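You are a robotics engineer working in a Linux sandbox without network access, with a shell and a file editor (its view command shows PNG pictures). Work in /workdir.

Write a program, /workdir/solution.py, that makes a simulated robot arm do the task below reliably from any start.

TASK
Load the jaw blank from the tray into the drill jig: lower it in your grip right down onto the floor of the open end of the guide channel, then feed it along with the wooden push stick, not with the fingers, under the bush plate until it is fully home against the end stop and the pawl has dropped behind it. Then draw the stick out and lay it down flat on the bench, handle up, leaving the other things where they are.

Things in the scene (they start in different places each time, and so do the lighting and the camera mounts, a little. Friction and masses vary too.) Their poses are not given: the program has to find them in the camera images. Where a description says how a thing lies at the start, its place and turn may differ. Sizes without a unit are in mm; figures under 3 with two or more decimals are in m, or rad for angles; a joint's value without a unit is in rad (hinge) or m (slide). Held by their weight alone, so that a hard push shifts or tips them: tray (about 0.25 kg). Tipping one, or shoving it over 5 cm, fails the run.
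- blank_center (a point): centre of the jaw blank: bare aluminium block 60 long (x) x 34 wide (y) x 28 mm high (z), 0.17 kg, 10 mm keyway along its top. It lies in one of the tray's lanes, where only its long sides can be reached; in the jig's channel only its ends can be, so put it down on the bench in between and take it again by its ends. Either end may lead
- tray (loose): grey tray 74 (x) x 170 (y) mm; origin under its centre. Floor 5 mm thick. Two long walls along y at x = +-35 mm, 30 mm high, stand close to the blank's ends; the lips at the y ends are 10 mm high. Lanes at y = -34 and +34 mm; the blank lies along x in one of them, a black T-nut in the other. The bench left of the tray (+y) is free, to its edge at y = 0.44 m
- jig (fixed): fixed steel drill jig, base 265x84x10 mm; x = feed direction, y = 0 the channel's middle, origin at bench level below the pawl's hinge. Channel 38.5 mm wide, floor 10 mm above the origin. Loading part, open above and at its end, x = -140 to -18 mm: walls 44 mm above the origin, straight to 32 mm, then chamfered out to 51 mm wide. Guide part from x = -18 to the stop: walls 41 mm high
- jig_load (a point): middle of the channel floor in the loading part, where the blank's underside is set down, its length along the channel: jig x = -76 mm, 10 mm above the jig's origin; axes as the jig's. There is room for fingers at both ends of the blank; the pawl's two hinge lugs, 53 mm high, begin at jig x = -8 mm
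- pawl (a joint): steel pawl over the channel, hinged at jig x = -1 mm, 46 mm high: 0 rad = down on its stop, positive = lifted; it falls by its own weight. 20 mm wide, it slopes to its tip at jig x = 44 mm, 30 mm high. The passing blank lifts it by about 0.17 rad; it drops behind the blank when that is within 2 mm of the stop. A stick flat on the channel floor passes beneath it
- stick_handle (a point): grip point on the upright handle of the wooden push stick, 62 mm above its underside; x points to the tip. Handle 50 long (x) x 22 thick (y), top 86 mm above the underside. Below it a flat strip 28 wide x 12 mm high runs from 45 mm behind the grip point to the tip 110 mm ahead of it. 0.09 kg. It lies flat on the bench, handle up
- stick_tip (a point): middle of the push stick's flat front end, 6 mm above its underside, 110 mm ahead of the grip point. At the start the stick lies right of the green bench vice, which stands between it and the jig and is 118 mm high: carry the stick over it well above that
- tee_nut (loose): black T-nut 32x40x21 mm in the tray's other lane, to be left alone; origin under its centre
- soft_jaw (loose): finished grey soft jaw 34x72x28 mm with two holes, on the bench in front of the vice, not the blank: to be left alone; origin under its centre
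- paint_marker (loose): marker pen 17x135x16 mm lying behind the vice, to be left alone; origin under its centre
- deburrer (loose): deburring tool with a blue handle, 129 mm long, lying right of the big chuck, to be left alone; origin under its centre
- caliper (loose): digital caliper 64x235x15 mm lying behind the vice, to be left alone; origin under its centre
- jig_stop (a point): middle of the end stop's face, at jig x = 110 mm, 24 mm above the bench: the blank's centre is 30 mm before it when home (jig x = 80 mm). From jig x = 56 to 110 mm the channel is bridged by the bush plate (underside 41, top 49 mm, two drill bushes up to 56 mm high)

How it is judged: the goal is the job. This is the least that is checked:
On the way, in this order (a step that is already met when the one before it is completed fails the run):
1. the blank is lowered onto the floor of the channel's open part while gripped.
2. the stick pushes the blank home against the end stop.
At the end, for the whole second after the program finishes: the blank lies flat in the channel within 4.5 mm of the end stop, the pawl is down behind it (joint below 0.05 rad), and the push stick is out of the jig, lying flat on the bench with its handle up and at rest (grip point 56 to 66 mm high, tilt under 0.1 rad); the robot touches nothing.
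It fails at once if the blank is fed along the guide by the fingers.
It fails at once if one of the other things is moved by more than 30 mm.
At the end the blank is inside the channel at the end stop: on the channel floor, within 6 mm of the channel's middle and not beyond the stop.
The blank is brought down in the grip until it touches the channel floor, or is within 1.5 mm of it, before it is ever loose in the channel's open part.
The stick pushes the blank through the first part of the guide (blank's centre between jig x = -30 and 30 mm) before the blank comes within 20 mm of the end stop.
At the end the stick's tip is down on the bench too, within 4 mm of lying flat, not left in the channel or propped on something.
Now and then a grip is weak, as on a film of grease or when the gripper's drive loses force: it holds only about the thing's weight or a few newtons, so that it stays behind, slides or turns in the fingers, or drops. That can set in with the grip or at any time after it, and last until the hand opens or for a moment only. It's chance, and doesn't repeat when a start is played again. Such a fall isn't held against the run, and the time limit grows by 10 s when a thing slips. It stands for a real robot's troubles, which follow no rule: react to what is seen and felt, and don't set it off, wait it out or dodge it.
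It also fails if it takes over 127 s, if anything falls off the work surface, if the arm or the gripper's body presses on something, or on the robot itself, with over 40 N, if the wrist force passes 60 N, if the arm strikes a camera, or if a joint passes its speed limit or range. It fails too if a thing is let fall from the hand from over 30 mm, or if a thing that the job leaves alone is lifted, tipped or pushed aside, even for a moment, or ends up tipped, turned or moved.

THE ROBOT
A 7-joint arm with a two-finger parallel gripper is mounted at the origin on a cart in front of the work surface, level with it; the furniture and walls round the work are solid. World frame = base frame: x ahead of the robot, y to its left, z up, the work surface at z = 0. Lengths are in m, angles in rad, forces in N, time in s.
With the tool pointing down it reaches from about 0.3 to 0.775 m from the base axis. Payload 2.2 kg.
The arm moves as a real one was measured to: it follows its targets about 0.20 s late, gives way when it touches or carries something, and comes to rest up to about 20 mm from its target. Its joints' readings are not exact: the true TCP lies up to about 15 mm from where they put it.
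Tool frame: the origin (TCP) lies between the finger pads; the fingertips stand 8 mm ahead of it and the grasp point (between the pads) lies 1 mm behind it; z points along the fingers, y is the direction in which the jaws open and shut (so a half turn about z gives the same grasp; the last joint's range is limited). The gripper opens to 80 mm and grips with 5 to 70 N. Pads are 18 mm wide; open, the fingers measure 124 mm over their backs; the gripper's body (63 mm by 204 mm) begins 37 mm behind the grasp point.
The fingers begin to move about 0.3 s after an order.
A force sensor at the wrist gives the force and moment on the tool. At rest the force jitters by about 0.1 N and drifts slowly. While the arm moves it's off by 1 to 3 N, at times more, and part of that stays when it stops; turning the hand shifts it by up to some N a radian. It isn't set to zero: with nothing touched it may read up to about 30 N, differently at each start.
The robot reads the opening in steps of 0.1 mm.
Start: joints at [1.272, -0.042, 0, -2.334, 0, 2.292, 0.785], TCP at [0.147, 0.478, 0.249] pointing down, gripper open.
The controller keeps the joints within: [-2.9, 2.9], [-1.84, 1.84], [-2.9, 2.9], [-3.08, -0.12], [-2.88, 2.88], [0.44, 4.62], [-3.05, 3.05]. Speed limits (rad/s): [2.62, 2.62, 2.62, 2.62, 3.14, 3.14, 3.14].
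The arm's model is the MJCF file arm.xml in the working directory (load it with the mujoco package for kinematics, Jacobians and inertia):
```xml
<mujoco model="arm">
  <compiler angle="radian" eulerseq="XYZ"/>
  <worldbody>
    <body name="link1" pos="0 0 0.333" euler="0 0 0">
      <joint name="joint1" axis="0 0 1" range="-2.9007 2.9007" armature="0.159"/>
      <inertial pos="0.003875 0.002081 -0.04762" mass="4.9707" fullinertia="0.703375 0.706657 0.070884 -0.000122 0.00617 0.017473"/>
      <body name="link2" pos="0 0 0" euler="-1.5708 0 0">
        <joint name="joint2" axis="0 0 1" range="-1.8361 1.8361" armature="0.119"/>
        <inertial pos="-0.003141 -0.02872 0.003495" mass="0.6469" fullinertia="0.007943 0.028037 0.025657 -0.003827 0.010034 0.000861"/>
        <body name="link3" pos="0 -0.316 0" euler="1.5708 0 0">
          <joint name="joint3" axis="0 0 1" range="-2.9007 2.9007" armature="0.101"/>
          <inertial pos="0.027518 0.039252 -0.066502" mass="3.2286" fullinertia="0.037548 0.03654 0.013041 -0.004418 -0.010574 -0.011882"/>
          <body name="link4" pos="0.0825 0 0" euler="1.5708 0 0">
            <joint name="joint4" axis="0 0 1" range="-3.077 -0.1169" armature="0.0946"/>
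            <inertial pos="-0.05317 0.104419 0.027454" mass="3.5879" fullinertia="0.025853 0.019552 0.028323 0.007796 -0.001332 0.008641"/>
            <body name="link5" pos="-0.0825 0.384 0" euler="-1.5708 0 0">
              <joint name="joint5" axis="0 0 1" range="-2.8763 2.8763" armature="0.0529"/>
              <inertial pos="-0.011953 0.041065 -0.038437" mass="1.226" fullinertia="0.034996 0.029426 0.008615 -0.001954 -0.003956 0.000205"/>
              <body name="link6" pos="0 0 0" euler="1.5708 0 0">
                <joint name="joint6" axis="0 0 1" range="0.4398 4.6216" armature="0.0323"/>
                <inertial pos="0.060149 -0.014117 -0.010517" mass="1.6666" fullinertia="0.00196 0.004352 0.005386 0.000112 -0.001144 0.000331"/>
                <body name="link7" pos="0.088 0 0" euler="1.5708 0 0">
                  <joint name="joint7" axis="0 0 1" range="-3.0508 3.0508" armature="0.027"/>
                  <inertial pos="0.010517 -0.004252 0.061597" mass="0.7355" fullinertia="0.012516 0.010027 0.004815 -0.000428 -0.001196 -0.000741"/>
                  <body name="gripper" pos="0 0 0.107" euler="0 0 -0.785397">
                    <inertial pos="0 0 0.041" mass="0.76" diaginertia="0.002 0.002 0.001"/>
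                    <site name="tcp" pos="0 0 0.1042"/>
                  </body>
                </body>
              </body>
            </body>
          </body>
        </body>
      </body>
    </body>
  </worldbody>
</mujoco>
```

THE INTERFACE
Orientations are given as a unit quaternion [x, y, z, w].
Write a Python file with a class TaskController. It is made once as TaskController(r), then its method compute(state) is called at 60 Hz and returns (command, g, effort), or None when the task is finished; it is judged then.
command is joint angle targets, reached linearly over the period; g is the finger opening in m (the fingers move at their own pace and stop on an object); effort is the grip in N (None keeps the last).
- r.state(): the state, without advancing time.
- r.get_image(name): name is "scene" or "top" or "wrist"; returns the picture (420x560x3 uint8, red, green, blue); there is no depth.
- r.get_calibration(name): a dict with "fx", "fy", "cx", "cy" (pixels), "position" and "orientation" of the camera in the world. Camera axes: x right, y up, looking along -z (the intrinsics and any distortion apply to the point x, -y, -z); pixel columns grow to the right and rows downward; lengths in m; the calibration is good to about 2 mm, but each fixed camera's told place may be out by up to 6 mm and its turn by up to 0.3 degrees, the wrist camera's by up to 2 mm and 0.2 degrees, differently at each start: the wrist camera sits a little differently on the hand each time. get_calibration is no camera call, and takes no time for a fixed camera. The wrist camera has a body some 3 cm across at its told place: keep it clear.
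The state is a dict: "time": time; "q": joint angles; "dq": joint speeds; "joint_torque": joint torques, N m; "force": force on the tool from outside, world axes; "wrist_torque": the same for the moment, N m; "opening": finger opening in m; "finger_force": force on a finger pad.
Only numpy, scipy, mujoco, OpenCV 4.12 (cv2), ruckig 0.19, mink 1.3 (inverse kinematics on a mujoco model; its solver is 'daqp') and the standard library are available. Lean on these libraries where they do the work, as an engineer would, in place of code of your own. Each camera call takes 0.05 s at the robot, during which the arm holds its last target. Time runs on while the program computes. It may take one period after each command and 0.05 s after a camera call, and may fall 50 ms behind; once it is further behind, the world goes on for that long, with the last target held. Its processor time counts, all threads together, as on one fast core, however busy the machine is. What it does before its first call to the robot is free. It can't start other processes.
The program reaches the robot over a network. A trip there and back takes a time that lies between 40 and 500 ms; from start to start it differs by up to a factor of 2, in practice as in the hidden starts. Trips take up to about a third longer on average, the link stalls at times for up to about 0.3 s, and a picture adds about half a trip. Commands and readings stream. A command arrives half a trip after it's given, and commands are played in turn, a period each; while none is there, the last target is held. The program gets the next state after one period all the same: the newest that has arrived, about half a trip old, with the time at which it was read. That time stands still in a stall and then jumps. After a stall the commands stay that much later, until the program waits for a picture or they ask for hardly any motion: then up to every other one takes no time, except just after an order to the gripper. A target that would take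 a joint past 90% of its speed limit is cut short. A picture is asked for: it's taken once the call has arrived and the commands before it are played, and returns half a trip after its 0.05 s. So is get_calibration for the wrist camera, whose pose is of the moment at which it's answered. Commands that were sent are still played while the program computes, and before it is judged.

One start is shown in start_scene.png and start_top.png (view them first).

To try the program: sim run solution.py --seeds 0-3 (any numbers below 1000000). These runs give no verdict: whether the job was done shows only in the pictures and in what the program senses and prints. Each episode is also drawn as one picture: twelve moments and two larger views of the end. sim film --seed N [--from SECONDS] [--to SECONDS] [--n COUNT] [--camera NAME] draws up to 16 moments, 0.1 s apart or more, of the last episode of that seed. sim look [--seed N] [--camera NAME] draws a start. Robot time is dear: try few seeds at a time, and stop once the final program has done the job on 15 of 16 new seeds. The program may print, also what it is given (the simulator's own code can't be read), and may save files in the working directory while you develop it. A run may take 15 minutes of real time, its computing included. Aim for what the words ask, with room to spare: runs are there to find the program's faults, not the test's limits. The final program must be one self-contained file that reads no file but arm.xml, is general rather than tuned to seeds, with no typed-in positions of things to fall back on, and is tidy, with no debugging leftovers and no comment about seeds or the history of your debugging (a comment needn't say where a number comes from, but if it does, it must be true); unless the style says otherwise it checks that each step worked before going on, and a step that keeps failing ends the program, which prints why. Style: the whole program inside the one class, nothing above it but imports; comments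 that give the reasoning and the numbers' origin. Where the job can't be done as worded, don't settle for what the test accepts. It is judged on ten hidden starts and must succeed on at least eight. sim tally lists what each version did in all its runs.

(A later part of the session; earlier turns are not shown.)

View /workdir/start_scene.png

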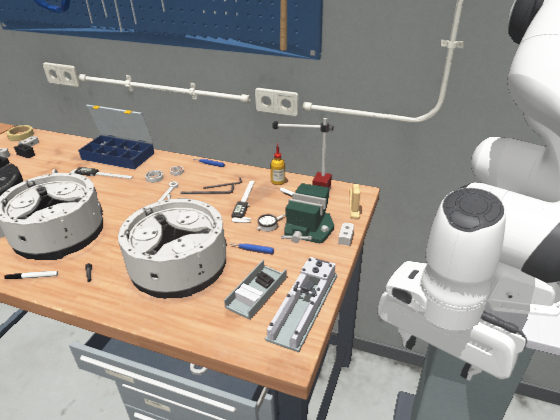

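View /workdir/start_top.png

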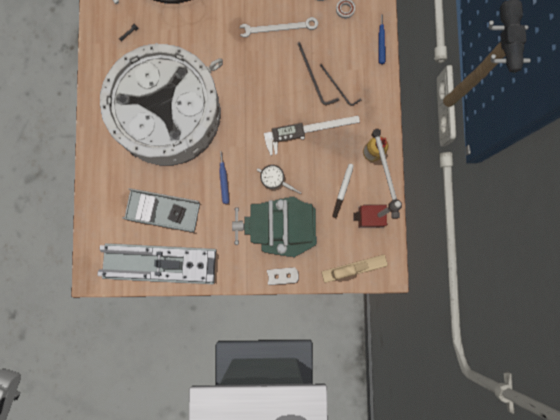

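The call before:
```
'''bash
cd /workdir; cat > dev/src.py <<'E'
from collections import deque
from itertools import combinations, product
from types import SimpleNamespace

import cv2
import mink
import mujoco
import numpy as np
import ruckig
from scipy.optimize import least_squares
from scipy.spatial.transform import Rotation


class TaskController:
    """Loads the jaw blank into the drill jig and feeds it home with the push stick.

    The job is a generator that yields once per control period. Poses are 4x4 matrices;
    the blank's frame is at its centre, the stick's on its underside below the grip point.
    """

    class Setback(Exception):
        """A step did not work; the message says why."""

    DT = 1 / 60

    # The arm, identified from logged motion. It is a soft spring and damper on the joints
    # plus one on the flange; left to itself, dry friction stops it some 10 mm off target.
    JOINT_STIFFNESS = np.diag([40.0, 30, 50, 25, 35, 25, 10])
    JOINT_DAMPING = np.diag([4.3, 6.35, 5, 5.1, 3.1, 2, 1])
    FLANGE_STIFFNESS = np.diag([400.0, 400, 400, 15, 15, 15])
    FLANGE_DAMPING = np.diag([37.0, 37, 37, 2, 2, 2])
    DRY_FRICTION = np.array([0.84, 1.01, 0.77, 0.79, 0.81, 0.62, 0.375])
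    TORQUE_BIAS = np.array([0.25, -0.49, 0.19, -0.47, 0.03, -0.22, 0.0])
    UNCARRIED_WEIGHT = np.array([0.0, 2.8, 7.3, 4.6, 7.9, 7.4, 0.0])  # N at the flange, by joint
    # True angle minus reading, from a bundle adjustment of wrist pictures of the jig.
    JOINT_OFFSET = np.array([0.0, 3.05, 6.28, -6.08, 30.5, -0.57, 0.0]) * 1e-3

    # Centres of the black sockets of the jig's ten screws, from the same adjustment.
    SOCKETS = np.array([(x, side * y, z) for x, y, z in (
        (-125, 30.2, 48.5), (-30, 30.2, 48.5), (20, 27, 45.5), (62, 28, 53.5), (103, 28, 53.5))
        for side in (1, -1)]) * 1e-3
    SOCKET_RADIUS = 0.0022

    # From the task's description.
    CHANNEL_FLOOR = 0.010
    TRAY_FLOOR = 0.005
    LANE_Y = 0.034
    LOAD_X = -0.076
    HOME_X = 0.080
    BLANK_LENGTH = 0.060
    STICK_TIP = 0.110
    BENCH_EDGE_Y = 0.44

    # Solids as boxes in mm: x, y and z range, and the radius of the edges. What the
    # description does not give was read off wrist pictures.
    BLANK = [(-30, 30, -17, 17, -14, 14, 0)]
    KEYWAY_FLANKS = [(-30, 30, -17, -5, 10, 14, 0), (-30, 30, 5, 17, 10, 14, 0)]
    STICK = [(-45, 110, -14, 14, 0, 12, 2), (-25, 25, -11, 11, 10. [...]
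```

        shifts = np.arange(-0.012, 0.0021, 0.0005)[:, None] * self.jig[:3, 0]
        score, pose = self._fit(self.blank, view, [self._seat(self.HOME_X)], shifts, self.jig, (2, 2, 0.1, 0.1, 0.1, 0.1))
        short = self.HOME_X - self._in_jig(pose)[0] if score > 0.5 else np.inf
        hinge = self.jig @ self._pose((-0.001, 0, 0.046))
        down, up = (self._fit(self.pawl, view, [hinge @ self._pose(turn=(0, 0.28 - lift, 0))], np.zeros((1, 3)),
                              hinge, (0.2, 0.2, 0.1, 0.1, 0.1, 0.1))[0] for lift in (0.0, 0.17))
        self._note("inspect", score, short, down, up)
        return short, down > up

    # ---------------------------------------------------------------- places

    def _in_jig(self, pose):
        return self._apply(np.linalg.inv(self.jig), pose[:3, 3])

    def _in_channel(self, pose):
        x, y, z = self._in_jig(pose)
        return -0.25 < x < self.HOME_X + 0.01 and abs(y) < 0.012 and z < 0.04 and abs(pose[:3, 0] @ self.jig[:3, 1]) < 0.15

    def _in_tray(self, pose):
        x, y, _ = self._apply(np.linalg.inv(self.tray), pose[:3, 3])
        return abs(x) < 0.037 and abs(y) < 0.085

    def _seat(self, x):
        """The blank on the channel floor at jig x; if held, so that the camera is on the robot's side."""
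        seat = self.jig @ self._pose((x, 0, self.CHANNEL_FLOOR + self.blank.widths[2] / 2))
        if self.held is self.blank and self._holding(seat)[:2, 0] @ seat[:2, 3] > 0:
            seat = seat @ self._pose(turn=(0, 0, np.pi))
        return seat

    def _feeding(self, tip_x, lift):
        """The stick along the channel, its tip at this jig x."""
        return self.jig @ self._pose((tip_x - self.STICK_TIP, 0, self.CHANNEL_FLOOR + lift))

    def _tip_x(self):
        return self._in_jig(self._held_pose() @ self._pose((self.STICK_TIP, 0, 0.006)))[0]

    def _flattened(self, thing, pose):
        """The thing lying flat on whatever floor is below this pose."""
        flat = self._standing(self._pose((*pose[:2, 3], 0), (0, 0, self._yaw(pose))), thing.boxes)
        if self._in_channel(flat):
            return self._raised(flat, self.CHANNEL_FLOOR)
        return self._raised(flat, self.TRAY_FLOOR * self._in_tray(flat))

    def _lies_flat(self, thing):
        """Within 0.05 rad and 4 mm, which is what a free fit from one picture can tell."""
        return thing.pose[2, 2] > np.cos(0.05) and abs(thing.pose[2, 3] - self._flattened(thing, thing.pose)[2, 3]) < 0.004

    def _free_spot(self, thing):
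        """The place left of the tray with most room for the thing and the hand, off the edge."""
        def merit(spot):
            room = self._clearance(spot, thing.boxes)
            if thing is self.blank:
                # The hand lets go of its sides and comes back crosswise for its ends.
                for yaw, opening in ((np.pi, 0.050), (np.pi / 2, 0.076)):
                    room = min(room, self._clearance(self._upright(spot[:3, 3], yaw), self._gripper(opening)))
            to_edge = self.BENCH_EDGE_Y - spot[1, 3] - self.blank.widths[1] / 2
            return 2 * min(room, 0.022) + min(to_edge, 0.04) - 0.05 * np.linalg.norm(spot[:2, 3])

        if thing.spot is None:
            x, y, _ = self.tray[:3, 3]
            thing.spot = max((self._standing(self._pose((x + dx, spot_y, 0)), thing.boxes)
                              for dx in np.arange(-0.03, 0.111, 0.01)
                              for spot_y in np.arange(self.BENCH_EDGE_Y - 0.025, min(y + 0.11, 0.41), -0.01)), key=merit)
            self._note("spot", thing.spot[:3, 3], merit(thing.spot))
        return thing.spot

    def _gripper(self, opening):
        """Boxes in the hand's frame: the two pads, the two fingers behind them, and the body."""
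        half = 500 * opening
        return [(-wide, wide, *sorted((side * (half + inner), side * (half + outer))), *reach, 0)
                for wide, inner, outer, reach in ((10, 0.5, 14, (-11, 9)), (12, 4, 24, (-40, -10)))
                for side in (1, -1)] + self.BODY

    def _clearance(self, pose, boxes):
        """Distance from boxes at this pose to the nearest obstacle, negative if they overlap."""
        local = self._apply(np.linalg.inv(pose), self.obstacles)
        room = 0.03
        for box in boxes:
            limits = np.reshape(box[:6], (3, 2)) * 1e-3
            outside = np.maximum(limits[:, 0] - local, local - limits[:, 1])
            outside = outside[(outside[:, 0] < room) & (outside[:, 1] < room) & (outside[:, 2] < room)]
            gaps = np.linalg.norm(np.maximum(outside, 0), axis=1) + np.minimum(outside.max(axis=1), 0)
            room = gaps.min(initial=room)
        return room

    # ---------------------------------------------------------------- handling

    def _held_pose(self):
        return self._hand() @ self.in_hand

    def _holding(self, pose):
        """Where the hand must be for the held thing to have this pose."""
        return pose @ np.linalg.inv(self.in_hand)

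    def _blank_grasp(self, pose, by_ends):
        """The hand upright on the blank's centre, its camera on the side away from the big chuck."""
        yaw = self._yaw(pose) + by_ends * np.pi / 2
        return self._upright(self._raised(pose, 0.001)[:3, 3], (yaw - 0.8) % np.pi + 0.8)

    def _ends_free(self, pose):
        return not self._in_tray(pose) and self._clearance(self._blank_grasp(pose, True), self._gripper(0.076)) > 0

    def _grip_blank(self, by_ends):
        grasp = self._blank_grasp(self.blank.pose, by_ends)
        # Next to the vice's screw, hold the blank nearer its top to keep the gripper's body off it.
        if self._clearance(grasp, self.BODY) < 0.006:
            grasp = self._raised(grasp, 0.008)
        # Out of the tray it need clear only walls of 30 mm, otherwise the jig's screws as well.
        lift = 0.035 if self._in_tray(grasp) else 0.060 - self.CHANNEL_FLOOR * self._in_channel(self.blank.pose)
        yield from self._grip(self.blank, grasp, self.blank.widths[0 if by_ends else 1], lift)

    def _stick_grasp(self):
        """The camera over the tail; if there is room, deep and near the centre of mass.

        By the stick's volume that lies 12 mm ahead of the grip point. The other choices draw
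        back and lean away from the dial stand's post, or go higher and ahead to clear the vice.
        """
        pose, best = self.stick.pose, (-1.0, None)
        for x, z, lean in ((8, 57, 0), (0, 57, 0), (13, 64, 0), (-7, 58, 0), (-7, 60, -0.2),
                           (13, 68, 0.25), (-9, 60, -0.4), (13, 73, 0.3)):
            grasp = self._upright(pose @ (x * 1e-3, 0, z * 1e-3, 1), self._yaw(pose) + np.pi)
            grasp = grasp @ self._pose(turn=(0, lean, 0))
            room = min(self._clearance(self._raised(grasp, up), self.BODY) for up in (0, 0.05))
            if room > 0.012:
                return grasp
            best = max(best, (room, grasp), key=lambda b: b[0])
        return best[1]

    def _grip_stick(self):
        yield from self._grip(self.stick, self._stick_grasp(), 0.022, lift=0.070)

    def _grip(self, thing, grasp, width, lift):
        """Takes the thing and lifts it. If the grip is felt to be weak, it is put straight back."""
        # 8 mm of play a side is ample, and keeps the fingers off the T-nut in the next lane.
        self.opening = width + 0.016
        yield from self._move(self._raised(grasp, 0.042))
        yield from self._await_fingers()
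        yield from self._move(grasp, pace=self.NEAR)
        yield from self._settle()
        self.opening = 0.0
        yield from self._await_fingers()
        self._note("grip", thing.name, self.state["opening"], self.state["finger_force"])
        if abs(self.state["opening"] - width) > 0.004:
            thing.doubt = 0.03
            raise self.Setback(f"the fingers closed to {1e3 * self.state['opening']:.0f} mm on the {thing.name}")
        self.held, self.held_width = thing, self.state["opening"]
        self.in_hand = self._squared(np.linalg.inv(self._hand()) @ thing.pose)
        try:
            yield from self._move(self._raised(grasp, lift), pace=self.NEAR, firmly=True)
        except self.Setback:
            if self.held:
                self.held = None
                yield from self._move(grasp, pace=(0.08, np.inf))
                yield from self._rest()
            thing.doubt = 0.015
            raise

    @staticmethod
    def _squared(in_hand):
        """The jaws centre a thing between them and turn one of its axes onto their own."""
        turn = in_hand[:3, :3]
        axis = turn[:, np.argmax(np.abs(turn[1]))]
        squared = in_hand.copy()
        squared[:3, :3] = Rotation.align_vectors([(0, np.sign(axis[1]), 0)], [axis])[0].as_matrix() @ turn
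        squared[1, 3] = 0.0
        return squared

    def _carry(self, *poses):
        """Through these hand poses; from beyond the jig's far end, first high over the vice."""
        start, over_jig = self._reference(), self.jig @ (-0.03, 0, 0, 1)
        if self._in_jig(start)[0] < 0.13:
            yield from self._move(*poses)
            return
        # The vice is 118 mm high; the thing's lowest corner passes at 155.
        lowest = self._corners(start @ self.in_hand, self.held.boxes)[:, 2].min()
        high = self._sidestep(self._raised(start, 0.155 - lowest))
        past = poses[0].copy()
        past[:3, 3] = (*over_jig[:2], high[2, 3])
        yield from self._move(high, past, *poses)

    def _put_aside(self, spot=None):
        """Sets the held thing down on the free bench left of the tray, lengthwise along x."""
        thing = self.held
        if spot is None:
            spot = self._free_spot(thing)
            if thing is self.blank and self._holding(spot)[:2, 0] @ (-1, 1) < 0:
                spot = spot @ self._pose(turn=(0, 0, np.pi))
        if thing is self.stick and self._in_channel(self._held_pose()) and self._tip_x() > -0.030:
            # Out from under the pawl, to where the channel is open above.
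            yield from self._move(self._holding(self._feeding(-0.030, 0.002)), pace=self.NEAR)
        start = self._reference()
        height = 0.040 if thing is self.blank and self._in_tray(start) else 0.070
        rise = height - self._corners(start @ self.in_hand, thing.boxes)[:, 2].min()
        yield from self._move(self._raised(start, max(rise, 0)), pace=self.NEAR)
        yield from self._carry(self._holding(self._raised(spot, height)), self._holding(self._raised(spot, 0.025)))
        yield from self._see_grip()
        yield from self._set_down(spot)

    def _set_down(self, pose):
        """Lowers the held thing until the wrist feels it rest where it should, and only then lets go."""
        thing = self.held
        yield from self._move(self._holding(self._raised(pose, 0.008)), pace=(0.06, 7.0))
        yield from self._rest()
        hanging = self._force()
        # Pressing 5 mm past the surface makes about 2.5 N.
        for depth in (0.005, 0.009, 0.013):
            yield from self._move(self._holding(self._raised(pose, -depth)), pace=self.CREEP)
            yield from self._rest()
            support = (self._force() - hanging)[2]
            self._note("down", support, self._held_pose()[2, 3] - pose[2, 3])
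            if support > 1.4:
                break
        if support < 1.4 or self._held_pose()[2, 3] - pose[2, 3] > 0.0025:
            # It may have slid in the fingers, and then the picture tells whether it is down.
            yield from self._see_grip()
            gap = self._corners(self._held_pose(), thing.boxes)[:, 2].min() - self._corners(pose, thing.boxes)[:, 2].min()
            if gap > 0.0025:
                raise self.Setback(f"the {thing.name} stopped {1e3 * gap:.0f} mm above its place")
        thing.pose, thing.doubt = pose, 0.010 if pose[2, 2] > 0.99 else 0.03
        self.opening = self.held_width + 0.016
        # Stop pressing, or the hand would sink once the fingers let go.
        self.held = None
        yield from self._move(self._raised(self._hand(), -0.002), pace=self.CREEP)
        yield from self._await_fingers()
        yield from self._move(self._raised(self._reference(), 0.045), pace=self.NEAR)

    def _back_off(self):
        """Comes to rest without pressing on anything and, if empty-handed, opens and rises."""
        held, self.held = self.held, None
        yield from self._move(self._hand(), pace=self.RETREAT)
        if held:
            yield from self._rest()
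            self.held = held
            if self._still_held():
                return
            self._give_up_grip()
        self.opening = min(max(self.held_width, self.state["opening"]) + 0.016, 0.08)
        yield from self._await_fingers()
        yield from self._move(self._raised(self._reference(), 0.05), pace=self.RETREAT)

    def _still_held(self):
        return self.state["opening"] > self.held_width - 0.004

    def _give_up_grip(self):
        self.held.pose, self.held.doubt = self._held_pose(), 0.03
        self.held = None

    def _right(self, thing):
        """Takes a thing that lies tilted, propped or on its side, and sets it on the free bench.

        Every way of closing the jaws on it is paired with every way of setting it down. The
        turn it needs is shared between the hand's lean at both ends and its own toppling.
        """
        centre = self._corners(self._free_spot(thing), thing.boxes[:1]).mean(axis=0)
        plans = []
        for (axis, width), side, angle in product(enumerate(thing.widths), (1, -1), np.arange(-12, 12) * np.pi / 12):
            jaw = side * np.eye(3)[axis]
            ahead = np.cos(angle) * np.eye(3)[axis - 1] + np.sin(angle) * np.eye(3)[axis - 2]
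            grip = self._pose(thing.grip_point - 0.004 * ahead)
            grip[:3, :3] = np.c_[np.cross(jaw, ahead), jaw, ahead]
            pick, gripper = thing.pose @ grip, self._gripper(width + 0.016)
            if not self._upright_enough(pick, 0.9) or (thing is self.stick and ahead[2] > -0.6):
                continue
            pick_room = min(self._clearance(pick, gripper), self._corners(pick, gripper)[:, 2].min())
            # Held by top and bottom, the blank can only be moved, to be righted next time.
            rest = self._pose(turn=((axis == 2) * np.sign(-ahead[1]) * np.pi / 2, 0, 0))
            lean = np.cross((0, 0, -1), rest[:3, :3] @ ahead)
            lean_angle = np.arccos(np.clip(-(rest[:3, :3] @ ahead)[2], -1, 1))
            rest = self._pose(turn=-lean / (np.linalg.norm(lean) + 1e-9) * np.clip(lean_angle - 0.5, 0, thing.topple)) @ rest
            if pick_room < -0.003 or not self._upright_enough(rest @ grip, 0.9):
                continue
            for yaw in np.arange(4) * np.pi / 2:
                spot = self._pose(turn=(0, 0, yaw)) @ rest
                spot[:3, 3] = centre - self._corners(spot, thing.boxes[:1]).mean(axis=0)
                spot = self._standing(spot, thing.boxes)
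                place = spot @ grip
                room = min(self._clearance(place, gripper), self._corners(place, gripper)[:, 2].min(),
                           self._clearance(spot, thing.boxes), self.BENCH_EDGE_Y - self._corners(spot, thing.boxes)[:, 1].max())
                merit = min(pick_room, 0.006) + min(room, 0.006) - 0.02 * (pick[2, 2] + place[2, 2]) - 0.012 * (axis == 2)
                if room > 0:
                    plans.append((merit, pick, width, spot, place))
        for merit, pick, width, spot, place in sorted(plans, key=lambda p: -p[0])[:30]:
            if self._reachable(pick) and self._reachable(place):
                self._note("right", merit, width, self._coordinates(pick), self._coordinates(place))
                break
        else:
            raise self.Setback(f"the {thing.name} lies where the hand cannot take it")
        self.opening = width + 0.016
        yield from self._move(self._at_height(pick, self._reference()[2, 3]))
        yield from self._grip(thing, pick, width, lift=0.05)
        yield from self._put_aside(spot)

    # ---------------------------------------------------------------- the overhead camera

    def _plan_view(self):
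        """The overhead picture as a plan in 2 mm cells of all within reach, at the things' height."""
        lens = self.r.get_calibration("top")
        view = SimpleNamespace(lens=lens, pose=self._camera_pose(lens))
        view.grid = np.stack(np.meshgrid(np.arange(0.30, 0.80, 0.002), np.arange(-0.50, 0.50, 0.002), [0.025],
                                         indexing="ij"), -1)[:, :, 0]
        view.image = cv2.remap(self.r.get_image("top"), self._project(view, view.grid).astype(np.float32), None,
                               cv2.INTER_LINEAR)
        view.light, view.warm, view.hue = self._colours(view.image)
        return view

    def _rectangle(self, name, likeness, length, width):
        """The rectangle in the plan that is most alike inside and least so in a 10 mm margin round it."""
        reach = int(length / 0.004) + 12
        u, v = np.mgrid[-reach:reach + 1, -reach:reach + 1] * 0.002
        best = (-1.0,)
        for yaw in np.arange(0, np.pi, 0.005 / length + 0.02):
            out = np.maximum(np.abs(u * np.cos(yaw) + v * np.sin(yaw)) - length / 2,
                             np.abs(v * np.cos(yaw) - u * np.sin(yaw)) - width / 2)
            inside, margin = (out < 0) * (1.0 + 2 * (out > -0.01)), (out > 0) & (out < 0.01)
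            kernel = (inside / inside.sum() - margin / margin.sum()).astype(np.float32)
            _, score, _, (col, row) = cv2.minMaxLoc(cv2.filter2D(likeness, -1, kernel))
            best = max(best, (score, row, col, yaw))
        score, row, col, yaw = best
        self._note(name, score)
        if score < 0.2:
            raise self.Setback(f"the {name} is not to be seen from above")
        return self._pose(self.overhead.grid[row, col] * (1, 1, 0), (0, 0, yaw))

    def _patch(self, pose, half_x, half_y, x=0.0, y=0.0):
        """The plan's cells in a rectangle about (x, y) of this frame."""
        local = self._apply(np.linalg.inv(pose), self.overhead.grid)
        return (np.abs(local[..., 0] - x) < half_x) & (np.abs(local[..., 1] - y) < half_y)

    def _survey(self):
        """Rough poses of everything, good to about 15 mm."""
        plan = self.overhead = self._plan_view()
        grey = np.clip(1.6 - 2 * plan.warm, 0, 1)
        middle = self._rectangle("jig", grey, 0.265, 0.082)
        # The dark pawl lies ahead of the middle of the base, which is at jig x = -7.5 mm.
        ahead, behind = (plan.light[self._patch(middle, 0.02, 0.008, x)].mean() for x in (0.03, -0.03))
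        self.jig = middle @ self._pose(turn=(0, 0, np.pi * (ahead > behind))) @ self._pose((0.0075, 0, 0))
        grey[self._patch(middle, 0.137, 0.046)] = 0
        self.tray = self._rectangle("tray", grey, 0.170, 0.074) @ self._pose(turn=(0, 0, np.pi / 2))
        # The blank is bright and the T-nut black.
        lane = max((-self.LANE_Y, self.LANE_Y), key=lambda y: plan.light[self._patch(self.tray, 0.018, 0.014, y=y)].mean())
        self.blank.pose = self.tray @ self._pose((0, lane, 0))
        # The outline does not tell the stick's tip from its tail: the wrist camera tries the feed direction first.
        strip = self._rectangle("stick", np.clip((plan.hue - 0.04) / 0.16, 0, 1), 0.155, 0.028)
        strip = strip @ self._pose(turn=(0, 0, np.pi * (strip[:3, 0] @ self.jig[:3, 0] < 0)))
        self.stick.pose = strip @ self._pose((-0.0325, 0, 0))

        known = self._patch(middle, 0.145, 0.052) | self._patch(self.tray, 0.047, 0.095) | self._patch(strip, 0.085, 0.025)
        solids = [(self.tray, self.TRAY), (self.tray @ self._pose((0, -lane, 0)), self.T_NUT)]
        self.obstacles = np.concatenate([self._apply(pose, self._edges(boxes)[0][::3]) for pose, boxes in solids]
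                                        + self._furniture(known))

    def _furniture(self, known):
        """Columns of points round whatever else stands on the bench.

        The heights were triangulated from pictures: the vice's casting 105 mm at its tail, its
        screw 63, the dial stand's post 245. The chuck is taken as 120 mm and small things as 30.
        """
        plan = self.overhead

        def morph(mask, operation, cells):
            return cv2.morphologyEx(mask.astype(np.uint8), operation, np.ones((cells, cells), np.uint8)) > 0

        def feet(points, height):
            return self._back_project(plan, self._project(plan, points), height) * (1, 1, 0)

        wood = morph(np.abs(plan.warm - 1) < 0.4, cv2.MORPH_OPEN, 7)
        hull = cv2.convexHull(cv2.findNonZero(wood.astype(np.uint8)))
        bench = morph(cv2.fillConvexPoly(np.zeros(wood.shape, np.uint8), hull, 1), cv2.MORPH_ERODE, 9)
        things = bench & (plan.warm < 0.45) & ~known
        casting = morph(things & (plan.light < np.median(plan.light[wood]) - 0.45), cv2.MORPH_OPEN, 12)
        screw = things & morph(casting, cv2.MORPH_DILATE, 41)
        chuck = things & (plan.grid[..., :2] > self.tray[:2, 3]).all(axis=2)
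        columns = []
        for mask, height in ((things, 0.030), (screw, 0.063), (casting, 0.105), (chuck, 0.120)):
            rim = feet(plan.grid[mask & ~morph(mask, cv2.MORPH_ERODE, 3)][::3], min(height, 0.06))
            columns += [rim + (0, 0, z) for z in np.arange(height, 0, -0.02)]
        # The post rises from the stand's red base, 12 mm right of its middle, and has a knob
        # on the robot's side near its top. These points lie on the sides that face the stick.
        base = self._rectangle("dial stand", np.clip(-plan.hue / 0.16, 0, 1) * bench, 0.066, 0.052)
        post = feet(self._raised(base, 0.025)[None, :3, 3], 0.05) - (0, 0.012, 0)
        columns += [post + (x, y, z) for x, y in ((0, 0.007), (-0.005, 0.005), (-0.007, 0)) for z in np.arange(0.06, 0.25, 0.01)]
        columns += [post + (x, 0.010, z) for x in (0, -0.014, -0.028) for z in (0.205, 0.225)]
        return columns

    # ---------------------------------------------------------------- the wrist camera

    def _look(self):
        yield from self._rest(fresh=False)
        image = self.r.get_image("wrist")
        self.state = self.r.state()
        hand = self._hand()
        return SimpleNamespace(image=image, lens=self.lens, pose=hand @ self.mount, hand=hand,
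                               q=self.state["q"], opening=self.state["opening"])

    def _measure_jig(self):
        """Fits the jig's pose and the wrist camera's seat on the hand to the screw sockets.

        Two views a quarter turn apart tell an offset of the camera from one of the jig.
        """
        sightings = []
        for place, turn in (((-0.03, 0, 0.20), np.pi), ((-0.01, 0.02, 0.17), -np.pi / 2)):
            yield from self._move(self._upright(self.jig @ (*place, 1), self._yaw(self.jig) + turn))
            view = yield from self._look()
            sightings.append((view.q, *self._match_sockets(view)))
        # What may be wrong: jig x, y, yaw; the camera's place and turn; the joint offsets.
        spread = np.r_[0.02, 0.02, 0.1, [0.0015] * 3, [0.002] * 3, [0.001] * 7]

        def unpack(x):
            x = x * spread
            return (self.jig @ self._pose((*x[:2], 0), (0, 0, x[2])),
                    self.mount @ self._pose(x[3:6], x[6:9]), self.offset + x[9:])

        def errors(x):
            jig, mount, offset = unpack(x)
            rows = [self._project(SimpleNamespace(lens=self.lens, pose=self._fk(q + offset) @ mount),
                                  self._apply(jig, points)) - pixels for q, points, pixels in sightings]
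            return np.r_[np.concatenate(rows).ravel() / 0.3, x]

        fit = least_squares(errors, least_squares(errors, np.zeros(len(spread))).x, loss="cauchy")
        miss = 0.3 * np.median(np.abs(fit.fun[:-len(spread)]))
        self._note("jig fit", miss, [len(s[1]) for s in sightings], (fit.x * spread * 1e3)[:9])
        if miss > 1.0:
            raise self.Setback("the two wrist views of the jig disagree")
        rough = self.jig
        self.jig, self.mount, self.offset = unpack(fit.x)
        # The overhead camera's error is much the same all over the bench.
        shift = self.overhead.shift = self.jig[:3, 3] - rough[:3, 3]
        for pose in (self.tray, self.blank.pose, self.stick.pose):
            pose[:3, 3] += shift
        self.obstacles = np.r_[self.obstacles + shift, self._apply(self.jig, self._edges(self.JIG)[0][::3])]

    def _match_sockets(self, view):
        """Sockets in the jig's frame and the pixels where they are seen."""
        height, grey, blobs = self.SOCKETS[:, 2].mean(), view.image.mean(axis=2), []
        # Light and shade vary, so take round dark blobs of the right size at any threshold.
        for level in 10 * 1.12 ** np.arange(24):
            _, _, stats, centres = cv2.connectedComponentsWithStats((grey < level).astype(np.uint8), connectivity=4)
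            w, h, area = stats[:, 2:].T
            ray = self._back_project(view, centres, height) - view.pose[:3, 3]
            depth = ray @ view.pose[:3, 2]
            share = area / (np.pi * (self.SOCKET_RADIUS * view.lens["fx"] / depth) ** 2 * -ray[:, 2] / depth)
            blobs.extend(centres[(share > 0.6) & (share < 1.6) & (area > 0.6 * w * h) & (w < 2 * h) & (h < 2 * w)])
        blobs = np.reshape(blobs, (-1, 2))
        seen = np.stack([self._apply(np.linalg.inv(self.jig), self._back_project(view, blobs, z))[:, :2]
                         for z in self.SOCKETS[:, 2]])
        # Every pairing of a blob with a socket proposes a shift of the jig, and the others vote on it.
        best, pairs = 0.0, np.zeros((len(self.SOCKETS), len(blobs)), bool)
        for yaw in np.arange(-0.08, 0.081, 0.02):
            shifts = seen - self._apply(self._pose(turn=(0, 0, yaw)), self.SOCKETS)[:, None, :2]
            for shift in shifts[np.linalg.norm(shifts, axis=2) < 0.035]:
                distance = np.linalg.norm(shifts - shift, axis=2)
                votes = np.exp(-(distance.min(axis=1) / 0.003) ** 2).sum()
                if votes > best:
                    best, pairs = votes, distance < 0.003
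        found = pairs.any(axis=1)
        if found.sum() < 4:
            raise self.Setback("too few of the jig's screws are to be seen")
        return self.SOCKETS[found], np.array([np.median(blobs[row], axis=0) for row in pairs[found]])

    def _find_flat(self, thing):
        """Finds the thing and, if a slip has left it askew, rights it first."""
        for _ in range(4):
            yield from self._find(thing)
            if self._lies_flat(thing):
                return
            print(f"At {self.state['time']:.0f} s the {thing.name} lies askew.")
            yield from self._right(thing)
        raise self.Setback(f"the {thing.name} will not lie flat")

    def _find(self, thing):
        """Looks for the thing lying flat where it is thought to be; failing that, hunts for it."""
        flat = thing.pose = self._flattened(thing, thing.pose)
        if thing is self.blank:
            hand = self._raised(self._blank_grasp(flat, by_ends=not self._in_tray(flat)), 0.075)
        else:
            # From a little to the robot's side the handle does not hide the strip.
            hand = self._sidestep(self._raised(self._stick_grasp(), 0.10))
        if thing.doubt > 0.02:
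            # After a fall it may stand on something.
            hand = self._raised(hand, 0.03)
        self.opening = 0.08
        yield from self._go_over(hand)
        view = yield from self._look()
        steps = np.arange(-thing.doubt, thing.doubt + 1e-4, 0.001)
        shifts = np.array([(x, y, 0) for x in steps for y in steps])
        turns = np.arange(-14, 14.1, 1) * 0.04
        guesses = [flat @ self._pose(turn=(0, 0, a)) for a in turns[np.abs(turns) < 0.05 + 12 * thing.doubt]]
        frame = self._pose(flat[:3, 3])
        score, pose = self._fit(thing, view, guesses, shifts, frame, (10, 10, 0.2, 0.5, 0.5, 100))
        self._note("locate", thing.name, score, pose[:3, 3], self._yaw(pose))
        thing.pose = pose
        # After a fall a flat fit could be a near miss of a tilted thing, so it must be a good one.
        if score < self.MATCH + 0.08 * (thing.doubt > 0.02) or not self._lies_flat(thing):
            thing.pose = flat
            yield from self._hunt(thing)
        thing.doubt = 0.010

    def _hunt(self, thing):
        """Finds a fallen thing wherever and however it lies.

        With the arm parked as at the start, it shows from above as a change in the picture.
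        The wrist camera then tries every way it could lie there.
        """
        yield from self._go_over(self.parked)
        yield from self._rest(fresh=False)
        plan, first = self._plan_view(), self.overhead
        changed = cv2.absdiff(plan.image, first.image).max(axis=2) > 14
        if thing is self.stick:
            alike, radius = changed & (plan.hue > 0.08), 0.11
        else:
            alike, radius = changed & (plan.warm < 0.5) & ((plan.light > first.light) | (first.warm > 0.5)), 0.04
            alike &= plan.light > np.median(first.light[first.warm > 0.5]) - 0.25
        alike = cv2.morphologyEx(alike.astype(np.uint8), cv2.MORPH_OPEN, np.ones((3, 3), np.uint8)) > 0
        distance = np.linalg.norm(plan.grid[..., :2] - thing.pose[:2, 3], axis=2)
        density = cv2.GaussianBlur(alike.astype(np.float32), (0, 0), 7) / (1 + (distance / 0.2) ** 2)
        if density.max() > 0.15:
            peak = plan.grid[np.unravel_index(density.argmax(), density.shape)]
            middle = plan.grid[alike & (np.linalg.norm(plan.grid - peak, axis=2) < radius)].mean(axis=0) + first.shift
        else:
            middle = self._corners(thing.pose, thing.boxes).mean(axis=0)

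        hands = [self._upright((*middle[:2], 0.19 if thing is self.stick else 0.13), yaw) for yaw in (1.5, 2.3, 0.7, 3.1)]
        hands.sort(key=lambda hand: -min(self._clearance(hand, self._gripper(0.08)), 0.015))
        for hand in hands[:2]:
            yield from self._go_over(hand)
            view = yield from self._look()
            score, pose = self._fit_any_way(thing, view, middle, plan.pose[:3, 3])
            self._note("hunt", thing.name, score, middle, pose[:3, 3], Rotation.from_matrix(pose[:3, :3]).as_euler("ZYX"))
            if score > self.MATCH:
                thing.pose = pose
                if self._lies_flat(thing):
                    thing.pose = self._flattened(thing, pose)
                return
        raise self.Setback(f"the {thing.name} is not to be found")

    def _see_grip(self):
        """Measures how the thing sits in the fingers: it can slide and turn in the pads' plane."""
        view = yield from self._look()
        thing, hand = self.held, view.hand
        self._watch_grip()
        best = (0.0, None)
        for slide, turn in ((0.008, 0.12), (0.026, 0.75)):
            guesses = [hand @ self._pose(turn=(0, a, 0)) @ self.in_hand for a in np.arange(-turn, turn + 0.01, 0.03)]
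            steps = np.arange(-slide, slide + 1e-4, 0.001)
            shifts = np.array([(x, 0, z) for x in steps for z in steps]) @ hand[:3, :3].T
            best = max(best, self._fit(thing, view, guesses, shifts, hand, (10, 1, 10, 3, 100, 5)), key=lambda b: b[0])
            if best[0] > 0.8:
                break
        score, pose = best
        if score < 0.5:
            raise self.Setback(f"the {thing.name} is not made out in the fingers")
        self._note("in hand", thing.name, score, *(lambda c: (c[:3, 3] * 1e3, Rotation.from_matrix(c[:3, :3]).as_rotvec()))(np.linalg.inv(hand) @ pose @ np.linalg.inv(self.in_hand)))
        self.in_hand = np.linalg.inv(hand) @ pose

    # ---------------------------------------------------------------- edge matching

    @staticmethod
    def _colours(image):
        """Log brightness, warmth (bench 1, metal 0) and hue (bench 0, the stick about 0.25, red below 0).

        The last two are ratios taken relative to the bench, so light and shade cancel.
        """
        r, g, b = np.moveaxis(image.astype(np.float32), -1, 0)
        total = r + g + b + 15
        warm = (r - b) / total
        hue = np.clip((g - b) / np.maximum(r - b, 1), 0, 1)
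        # Overexposed wood looks yellower than it is.
        bench = (warm > 0.08) & (r < 250)
        if bench.sum() < 100:
            return np.log(total), warm / 0.2, np.zeros_like(hue)
        warm = warm / np.median(warm[bench])
        hue = (hue - np.percentile(hue[bench], 35)) * np.clip(5 * warm - 2, 0, 1)
        return np.log(total), warm, hue

    @staticmethod
    def _edges(boxes, flanks=()):
        """Points every 2 mm along the boxes' edges, with direction, the two faces' normals and radius.

        Of the boxes that flank a groove only the top edges along the groove are taken.
        """
        rows, axes = [], np.eye(3)
        for box in [*boxes, *flanks]:
            limits, radius = np.reshape(box[:6], (3, 2)) + box[6] * np.array([1, -1]), box[6]
            for (i, j), a, b in product(combinations(range(3), 2), (0, 1), (0, 1)):
                k = 3 - i - j
                if box in flanks and not (k == 0 and b == 1 and abs(limits[i, a]) < abs(limits[i, 1 - a])):
                    continue
                for s in np.arange(limits[k, 0] + 1, limits[k, 1], 2.0):
                    point = limits[i, a] * axes[i] + limits[j, b] * axes[j] + s * axes[k]
                    rows.append([*point * 1e-3, *axes[k], *(2 * a - 1) * axes[i], *(2 * b - 1) * axes[j], radius * 1e-3])
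        return np.split(np.array(rows), [3, 6, 9, 12], axis=1)

    def _hidden(self, points, eye, pose, boxes):
        """Which world points are hidden from the eye by the boxes at this pose (slab test)."""
        inverse = np.linalg.inv(pose)
        origin = self._apply(inverse, eye)
        rays = self._apply(inverse, points) - origin + 1e-12
        boxes = np.array(boxes) * 1e-3
        # A rounded box is stood in for by a sharp one a little smaller.
        limits = boxes[:, :6].reshape(-1, 1, 3, 2) + 0.6 * boxes[:, 6, None, None, None] * np.array([1, -1])
        low, high = (limits[..., 0] - origin) / rays, (limits[..., 1] - origin) / rays
        return (np.minimum(low, high).max(axis=2) < np.minimum(np.maximum(low, high).min(axis=2), 1.0)).any(axis=0)

    def _facing_edges(self, thing, poses, view, every=1):
        """For one pose or a stack: edge points in the thing's frame, pixels, image normals, and which face the eye."""
        points, along, face_a, face_b, radius = (part[::every] for part in thing.edges)
        turn, place = poses[..., :3, :3], poses[..., None, :3, 3]
        sight = (view.pose[:3, 3] - place) @ turn - points
        sees_a, sees_b = (face_a * sight).sum(-1) > 0, (face_b * sight).sum(-1) > 0
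        outward = np.cross(along, sight)
        outward *= np.sign((outward * (face_a + face_b)).sum(-1, keepdims=True)) / np.linalg.norm(outward, axis=-1, keepdims=True)
        points = points + radius * outward
        pixels, further = (self._project(view, p @ np.swapaxes(turn, -1, -2) + place) for p in (points, points + 1e-4 * along))
        normals = (further - pixels)[..., ::-1] * (1, -1) / np.linalg.norm(further - pixels, axis=-1, keepdims=True)
        # A rounded edge shows only where it is the outline, a sharp one also between two faces.
        facing = np.where(radius[:, 0] > 0, sees_a ^ sees_b, sees_a | sees_b)
        return points, pixels, normals, facing & (np.abs(pixels - (279.5, 209.5)) < (276, 206)).all(axis=-1)

    def _outline(self, thing, pose, view):
        """The edge points that neither the thing itself, the fingers, the jig nor the tray hide."""
        points, pixels, normals, keep = self._facing_edges(thing, pose, view)
        points, pixels, normals, eye = points[keep], pixels[keep], normals[keep], view.pose[:3, 3]
        world = self._apply(pose, points)
        world += 0.005 * (eye - world)
        hidden = np.any([self._hidden(world, eye, frame, boxes) for frame, boxes in (
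            (pose, thing.boxes), (view.hand, self._gripper(view.opening)[:4]), (self.jig, self.JIG), (self.tray, self.TRAY))], axis=0)
        return points[~hidden], pixels[~hidden], normals[~hidden]

    def _edge_maps(self, thing, view):
        """Edge strength across each of 12 directions, scaled so that 1 is a clear edge."""
        light, warm, hue = self._colours(view.image)
        xx = yy = xy = 0
        for channel in (12 * light, 6 * warm, 30 * hue) if thing is self.stick else (30 * light, 6 * warm):
            smooth = cv2.GaussianBlur(channel, (0, 0), 0.8)
            dx, dy = (cv2.Sobel(smooth, cv2.CV_32F, *d, scale=1 / 8) for d in ((1, 0), (0, 1)))
            xx, yy, xy = xx + dx * dx, yy + dy * dy, xy + dx * dy
        strength = np.sqrt(xx + yy)
        cos, sin = (xx - yy) / (xx + yy + 1e-9), 2 * xy / (xx + yy + 1e-9)
        return np.stack([strength * np.maximum(cos * np.cos(2 * a) + sin * np.sin(2 * a), 0) ** 4
                         for a in np.arange(12, dtype=np.float32) * np.float32(np.pi / 12)])

    @staticmethod
    def _widened(maps, pixels):
        """Saturated maps in which an edge also counts from a little way off."""
        kernel = np.ones((2 * pixels + 1,) * 2, np.uint8)
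        return np.stack([cv2.GaussianBlur(cv2.dilate(m, kernel), (0, 0), pixels + 0.2) for m in np.tanh(maps)])

    @staticmethod
    def _cells(maps, pixels, normals):
        """Flat indices into the maps: at these pixels, for the direction nearest each normal."""
        direction = np.rint(np.arctan2(normals[..., 1], normals[..., 0]) * 12 / np.pi).astype(int) % 12
        cols, rows = np.moveaxis(np.rint(pixels).astype(int), -1, 0)
        return np.ravel_multi_index((direction, rows, cols), maps.shape, mode="clip")

    def _fit(self, thing, view, guesses, shifts, frame, spread, tries=3):
        """The best pose near any shifted guess, and the share of its edges that the picture shows.

        spread says how freely a guess may then move along and about the frame's axes, in mm and mrad.
        """
        maps = self._edge_maps(thing, view)
        tolerant, starts = self._widened(maps, 1), []
        for guess in guesses:
            points, _, normals = self._outline(thing, guess, view)
            if len(points) >= 20:
                pixels = self._project(view, self._apply(guess, points[::2]) + shifts[:, None])
                scores = tolerant.take(self._cells(maps, pixels, normals[::2])).mean(axis=1)
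                starts.append((scores.max(), self._pose(shifts[scores.argmax()]) @ guess))
        best = (0.0, guesses[0])
        for _, start in sorted(starts, key=lambda s: -s[0])[:tries]:
            pose = self._refine(thing, view, maps, start, frame, np.array(spread) * 1e-3)
            _, pixels, normals = self._outline(thing, pose, view)
            near = pixels + np.array([-0.7, 0, 0.7])[:, None, None] * normals
            score = np.tanh(maps.take(self._cells(maps, near, normals))).max(axis=0).sum() / max(len(pixels), 30)
            best = max(best, (score, pose), key=lambda b: b[0])
        return best

    def _refine(self, thing, view, maps, start, frame, spread):
        """Pulls the model's edges onto the nearest picture edges, looking less far each round."""
        x, local = np.zeros(6), np.linalg.inv(frame) @ start

        def posed(x):
            return frame @ self._pose(x[:3] * spread[:3], x[3:] * spread[3:]) @ local

        for reach in (5, 3, 2):
            points, pixels, normals = self._outline(thing, posed(x), view)
            steps = np.arange(-reach - 1, reach + 1.1, 0.5)[:, None]
            profile = maps.take(self._cells(maps, pixels + steps[..., None] * normals, normals))
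            peak = steps[np.argmax(profile ** 0.3 * np.exp(-(steps / (2 * reach)) ** 2), axis=0), 0]
            weight = profile ** 2 * (np.abs(steps - peak) < 1.6)
            targets = pixels + ((weight * steps).sum(0) / (weight.sum(0) + 1e-9))[:, None] * normals
            trust = np.tanh(profile.max(axis=0))

            def errors(x):
                miss = ((self._project(view, self._apply(posed(x), points)) - targets) * normals).sum(axis=1)
                return np.r_[trust * np.arcsinh(miss), x]

            x = least_squares(errors, x, loss="soft_l1", max_nfev=8).x
        return posed(x)

    def _fit_any_way(self, thing, view, middle, overhead):
        """Tries the thing in all its attitudes, its outline centred where the overhead camera saw it."""
        span = np.pi if thing is self.blank else 2 * np.pi
        angles = list(product(np.arange(0, span, 0.1), (-0.5, -0.25, 0, 0.25, 0.5), np.arange(-6, 7) * np.pi / 12))
        turns = Rotation.from_euler("ZYX", angles).as_matrix()
        limits = np.array(thing.boxes)[:, :6].reshape(-1, 3, 2) * 1e-3
        sizes = limits[..., 1] - limits[..., 0]
        areas = np.abs(turns[:, 2]) @ (sizes.prod(axis=1, keepdims=True) / sizes).T
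        centres = np.einsum("kij,kj->ki", turns, areas @ limits.mean(axis=2) / areas.sum(axis=1, keepdims=True))
        lowest = (turns[:, 2] @ self._corners(np.eye(4), thing.boxes).T).min(axis=1)
        tolerant, ray, scored = self._widened(self._edge_maps(thing, view), 2), middle - overhead, []
        # Its lowest corner on the bench, the tray or channel floor, the tray's walls or the jig's.
        for support in (0.003, 0.022, 0.043):
            poses = np.tile(np.eye(4), (len(turns), 1, 1))
            poses[:, :3, :3] = turns
            poses[:, :3, 3] = overhead + ray * ((support - lowest + centres[:, 2] - overhead[2]) / ray[2])[:, None] - centres
            _, pixels, normals, keep = self._facing_edges(thing, poses, view, every=7 if thing is self.stick else 3)
            # Scoring only the edges that face the eye halves the work.
            order = np.argsort(~keep, axis=1)[:, :keep.sum(axis=1).max()]
            cells = np.take_along_axis(self._cells(tolerant, pixels, normals), order, 1)
            share = np.take_along_axis(keep, order, 1) / (keep.sum(axis=1, keepdims=True) + 5.0)
            scores = np.max([np.einsum("kn,kn->k", tolerant.take(cells + du + dv * tolerant.shape[2], mode="clip"), share)
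                             for du in range(-16, 17, 4) for dv in range(-16, 17, 4)], axis=0)
            scored += zip(scores, poses)
        guesses = [pose for _, pose in sorted(scored, key=lambda s: -s[0])[:60]]
        steps = np.arange(-0.016, 0.0161, 0.002)
        shifts = np.array([(x, y, 0) for x in steps for y in steps])
        frame, free = self._pose(middle), (10, 10, 10, 150, 150, 150)
        score, pose = self._fit(thing, view, guesses, shifts, frame, free, tries=12)
        # The blank's outline is the same keyway up or down, and the best fit may not have settled yet.
        guesses = [pose] + [pose @ self._pose(turn=(np.pi, 0, 0))] * (thing is self.blank and abs(pose[2, 2]) < 0.5)
        return self._fit(thing, view, guesses, np.zeros((1, 3)), frame, free)

    # ---------------------------------------------------------------- moving

    def _sidestep(self, hand):
        """The hand moved 30 mm along its jaws' axis, towards the robot and away from the dial stand."""
        return hand @ self._pose((0, -0.03 * np.sign(hand[:2, 1] @ hand[:2, 3]), 0))

    def _go_over(self, hand):
        """Travels empty-handed, above the vice if the way is long."""
        start = self._reference()
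        height = max(start[2, 3], hand[2, 3])
        if np.linalg.norm(hand[:2, 3] - start[:2, 3]) > 0.25:
            height = max(height, 0.17)
        yield from self._move(self._at_height(start, height), self._at_height(hand, height), hand)

    def _move(self, *poses, pace=TRAVEL, firmly=False):
        """Straight lines through hand poses, corners rounded; stops if it bumps or loses its load."""
        speed, force_limit = pace
        self.path.max_velocity = [speed] * 3 + [1.5, 0.7, 0.7]
        self.path.max_acceleration = [0.9 if pace is self.RETREAT else min(0.9, 6 * speed)] * 3 + [3.0, 2.0, 2.0]
        self.path.max_jerk = [5.0] * 3 + [15.0] * 3
        before = self._force()
        for i, pose in enumerate(poses, 1):
            target = self.path.target_position = self._coordinates(pose)
            result = ruckig.Result.Working
            while result == ruckig.Result.Working:
                result = self.otg.update(self.path, self.step)
                self.step.pass_to_input(self.path)
                yield
                self._watch_grip()
                if firmly and self.state["finger_force"] < 0.6 * self.GRIP_FORCE:
                    raise self.Setback(f"the grip on the {self.held.name} felt weak")
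                if np.linalg.norm(self._force() - before) > force_limit:
                    raise self.Setback("the hand met something on its way")
                left = np.abs(target - self.path.current_position)
                if i < len(poses) and left[:3].max() < 0.012 and left[3:].max() < 0.15:
                    break

    def _watch_grip(self):
        if self.held and not self._still_held():
            name = self.held.name
            self._give_up_grip()
            raise self.Setback(f"the {name} slipped out of the fingers")

    def _rest(self, fresh=True):
        """Waits for the arm to stop; if fresh, also for the readings to have caught up."""
        until = self.state["time"] + (self.trip + 0.2 if fresh else 0.2)
        while self.state["time"] < until or (
                fresh and np.abs(self.state["dq"]).max() > 0.012 and self.state["time"] < until + 1.0):
            yield
            self._watch_grip()

    def _settle(self):
        """Trims the torque until the hand rests within 1.5 mm of its reference."""
        for _ in range(3):
            yield from self._rest()
            if np.linalg.norm(self._reference()[:3, 3] - self._hand()[:3, 3]) < 0.0015:
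                return
            behind = self.q_ref - self.state["q"] - self.offset
            self.trim = np.clip(self.trim + self._impedance()[0] @ behind, -0.6, 0.6)
            self.sliding = np.where(np.abs(behind) > 0.001, np.sign(behind), self.sliding)

    def _await_fingers(self):
        """Waits until the fingers are at their opening, or have stopped on something."""
        # They begin to move 0.3 s after the order arrives, and the link may stall for as long.
        earliest = self.state["time"] + self.trip + 0.6
        seen = deque(maxlen=10)
        while abs(self.state["opening"] - self.opening) > 0.001 and self.state["time"] < earliest + 1.5:
            seen.append((self.state["time"], self.state["opening"]))
            (t0, then), (t1, now) = seen[0], seen[-1]
            stopped = t1 - t0 > 0.1 and abs(now - then) < 0.00025
            if stopped and t1 > earliest and self.opening < now and self.state["finger_force"] > 0.5:
                return
            yield

    def _solve(self, configuration, hand, rounds):
        self.hand_task.set_target(mink.SE3.from_matrix(hand))
        for _ in range(rounds):
            step = mink.solve_ik(configuration, [self.hand_task, self.elbow_task], 1.0, "daqp",
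                                 damping=1e-6, limits=self.ik_limits)
            configuration.integrate_inplace(step / max(1.0, np.abs(step).max() / 0.3), 1.0)
        return configuration.q

    def _reachable(self, hand):
        """Within the joints' ranges, and not so far out that the elbow is nearly straight."""
        q = self._solve(mink.Configuration(self.model, self.q_ref), hand, 25)
        return np.abs(self._fk(q) - hand).max() < 0.002 and q[3] < -0.8

    def _impedance(self):
        """Joint stiffness and damping at the reference, and the flange's Jacobian."""
        self.data.qpos[:] = self.q_ref
        mujoco.mj_forward(self.model, self.data)
        jac = np.zeros((6, 7))
        mujoco.mj_jacBody(self.model, self.data, jac[:3], jac[3:], self.model.body("gripper").id)
        return (self.JOINT_STIFFNESS + jac.T @ self.FLANGE_STIFFNESS @ jac,
                self.JOINT_DAMPING + jac.T @ self.FLANGE_DAMPING @ jac, jac)

    def _command(self):
        """The joint target that stretches the arm's spring by just the torque the path needs.

        The link is too slow for feedback while moving, so all of this is fed forward.
        """
        dq = np.clip((self._solve(self.ik, self._reference(), 2) - self.q_ref) / self.DT, -2.0, 2.0)
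        ddq = np.clip((dq - self.dq_ref) / self.DT, -6, 6)
        self.q_ref, self.dq_ref = self.q_ref + dq * self.DT, dq
        # Friction keeps its sign until a joint has gone back by a fraction of a milliradian.
        self.sliding = np.clip(self.sliding + np.clip(dq * self.DT / 2e-4, -0.5, 0.5), -1, 1)
        # A trim holds only where it was found: it fades over a third of a radian of travel.
        self.trim *= 1 - 3 * np.abs(dq).max() * self.DT
        stiffness, damping, jac = self._impedance()
        torque = np.zeros(7)
        mujoco.mj_mulM(self.model, self.data, torque, ddq)
        torque += damping @ dq + self.DRY_FRICTION * self.sliding + self.TORQUE_BIAS + self.trim
        torque += (self.UNCARRIED_WEIGHT + (self.held.weight if self.held else 0.0)) * jac[2]
        return self.q_ref + np.linalg.solve(stiffness, torque) - self.offset

    # ---------------------------------------------------------------- geometry

    def _force(self):
        return np.mean(self.forces, axis=0)

    def _fk(self, q):
        self.data.qpos[:] = q
        mujoco.mj_kinematics(self.model, self.data)
        pose = self._pose(self.data.site("tcp").xpos)
        pose[:3, :3] = self.data.site("tcp").xmat.reshape(3, 3)
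        return pose

    def _hand(self):
        return self._fk(self.state["q"] + self.offset)

    def _reference(self):
        x = self.path.current_position
        pose = self._pose(x[:3])
        pose[:3, :3] = Rotation.from_euler("ZYX", x[3:]).as_matrix() * (1, -1, -1)
        return pose

    @staticmethod
    def _coordinates(hand):
        """Position, yaw, pitch and roll, the yaw on the branch that the last joint can reach."""
        yaw, pitch, roll = Rotation.from_matrix(hand[:3, :3] * (1, -1, -1)).as_euler("ZYX")
        middle = np.arctan2(hand[1, 3], hand[0, 3]) + np.pi / 4
        return np.r_[hand[:3, 3], middle + (yaw - middle + np.pi) % (2 * np.pi) - np.pi, pitch, roll]

    @staticmethod
    def _pose(place=(0, 0, 0), turn=(0, 0, 0)):
        pose = np.eye(4)
        pose[:3, :3], pose[:3, 3] = cv2.Rodrigues(np.array(turn, float))[0], place
        return pose

    def _upright(self, place, yaw):
        """The hand pointing straight down."""
        return self._pose(place[:3], (0, 0, yaw)) * (1, -1, -1, 1)

    @staticmethod
    def _upright_enough(hand, lean):
        return -hand[2, 2] > np.cos(lean)

    def _raised(self, pose, by):
        return self._pose((0, 0, by)) @ pose

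    def _at_height(self, pose, z):
        return self._raised(pose, z - pose[2, 3])

    def _corners(self, pose, boxes):
        return self._apply(pose, 1e-3 * np.array([c for b in boxes for c in product(b[0:2], b[2:4], b[4:6])]))

    def _standing(self, pose, boxes):
        """The pose raised or lowered until its lowest corner is on the bench."""
        return self._raised(pose, -self._corners(pose, boxes)[:, 2].min())

    @staticmethod
    def _yaw(pose):
        return np.arctan2(pose[1, 0], pose[0, 0])

    @staticmethod
    def _apply(pose, points):
        return points @ pose[:3, :3].T + pose[:3, 3]

    def _camera_pose(self, lens):
        """With x right, y down and z ahead, as the intrinsics want it."""
        return self._pose(lens["position"], Rotation.from_quat(lens["orientation"]).as_rotvec()) * (1, -1, -1, 1)

    @staticmethod
    def _project(view, points):
        local, lens = (points - view.pose[:3, 3]) @ view.pose[:3, :3], view.lens
        return local[..., :2] / np.maximum(local[..., 2:], 1e-3) * (lens["fx"], lens["fy"]) + (lens["cx"], lens["cy"])

    @staticmethod
    def _back_project(view, pixels, z):
        lens, eye = view.lens, view.pose[:3, 3]
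        rays = np.c_[(pixels - (lens["cx"], lens["cy"])) / (lens["fx"], lens["fy"]), np.ones(len(pixels))]
        rays = rays @ view.pose[:3, :3].T
        return eye + rays * (z - eye[2]) / rays[:, 2:]
E
mkdir -p data/old; mv data/r_*.pkl data/old/
cat > dev/t_old.py <<'E'
from show import *
import time
for fn in sorted(glob.glob('data/old/r_*.pkl')):
    d=pickle.load(open(fn,'rb')); C.jig,C.tray=d['jig'],d['tray']
    for f in d['fits']:
        if f['held']: continue
        th=getattr(C,f['name']); T=C._flattened(th,f['out'][1]); st=np.arange(-.012,.0121,.001); sh=np.array([(x,y,0) for x in st for y in st])
        sc,P=C._fit(th,f['view'],[T@C._pose(turn=(0,0,a)) for a in (-.08,-.04,0,.04,.08)],sh,C._pose(T[:3,3]),(10,10,.2,.5,.5,100))
        mid=C._corners(P,th.boxes[:1]).mean(0)+np.random.normal(0,.003,3)*(1,1,0); t=time.process_time()
        s2,P2=C._fit_any_way(th,f['view'],mid,np.array([.41,-.02,1.37])); t=time.process_time()-t
        print(fn[-9:-4],f['name'],'flat %.2f'%sc,P[:3,3]*1e3,'| any %.2f'%s2,(P2-P)[:3,3]*1e3,R.from_matrix(P2[:3,:3]).as_euler('ZYX')[1:],'%.1fs'%t)
E
export OMP_NUM_THREADS=1 OPENBLAS_NUM_THREADS=1; python dev/t_old.py
```

```text
Traceback (most recent call last):
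  File "/workdir/dev/t_old.py", line 10, in <module>
    s2,P2=C._fit_any_way(th,f['view'],mid,np.array([.41,-.02,1.37])); t=time.process_time()-t
          ~~~~~~~~~~~~~~^^^^^^^^^^^^^^^^^^^^^^^^^^^^^^^^^^^^^^^^^^^^
  File "/workdir/dev/src.py", line 976, in _fit_any_way
    guesses = [pose] + [pose @ self._pose(turn=(np.pi, 0, 0))] * (thing is self.blank and abs(pose[2, 2]) < 0.5)
                       ~~~~~~~~~~~~~~~~~~~~~~~~~~~~~~~~~~~~~~~~^~~~~~~~~~~~~~~~~~~~~~~~~~~~~~~~~~~~~~~~~~~~~~~~~
TypeError: can't multiply sequence by non-int of type 'numpy.bool'
```

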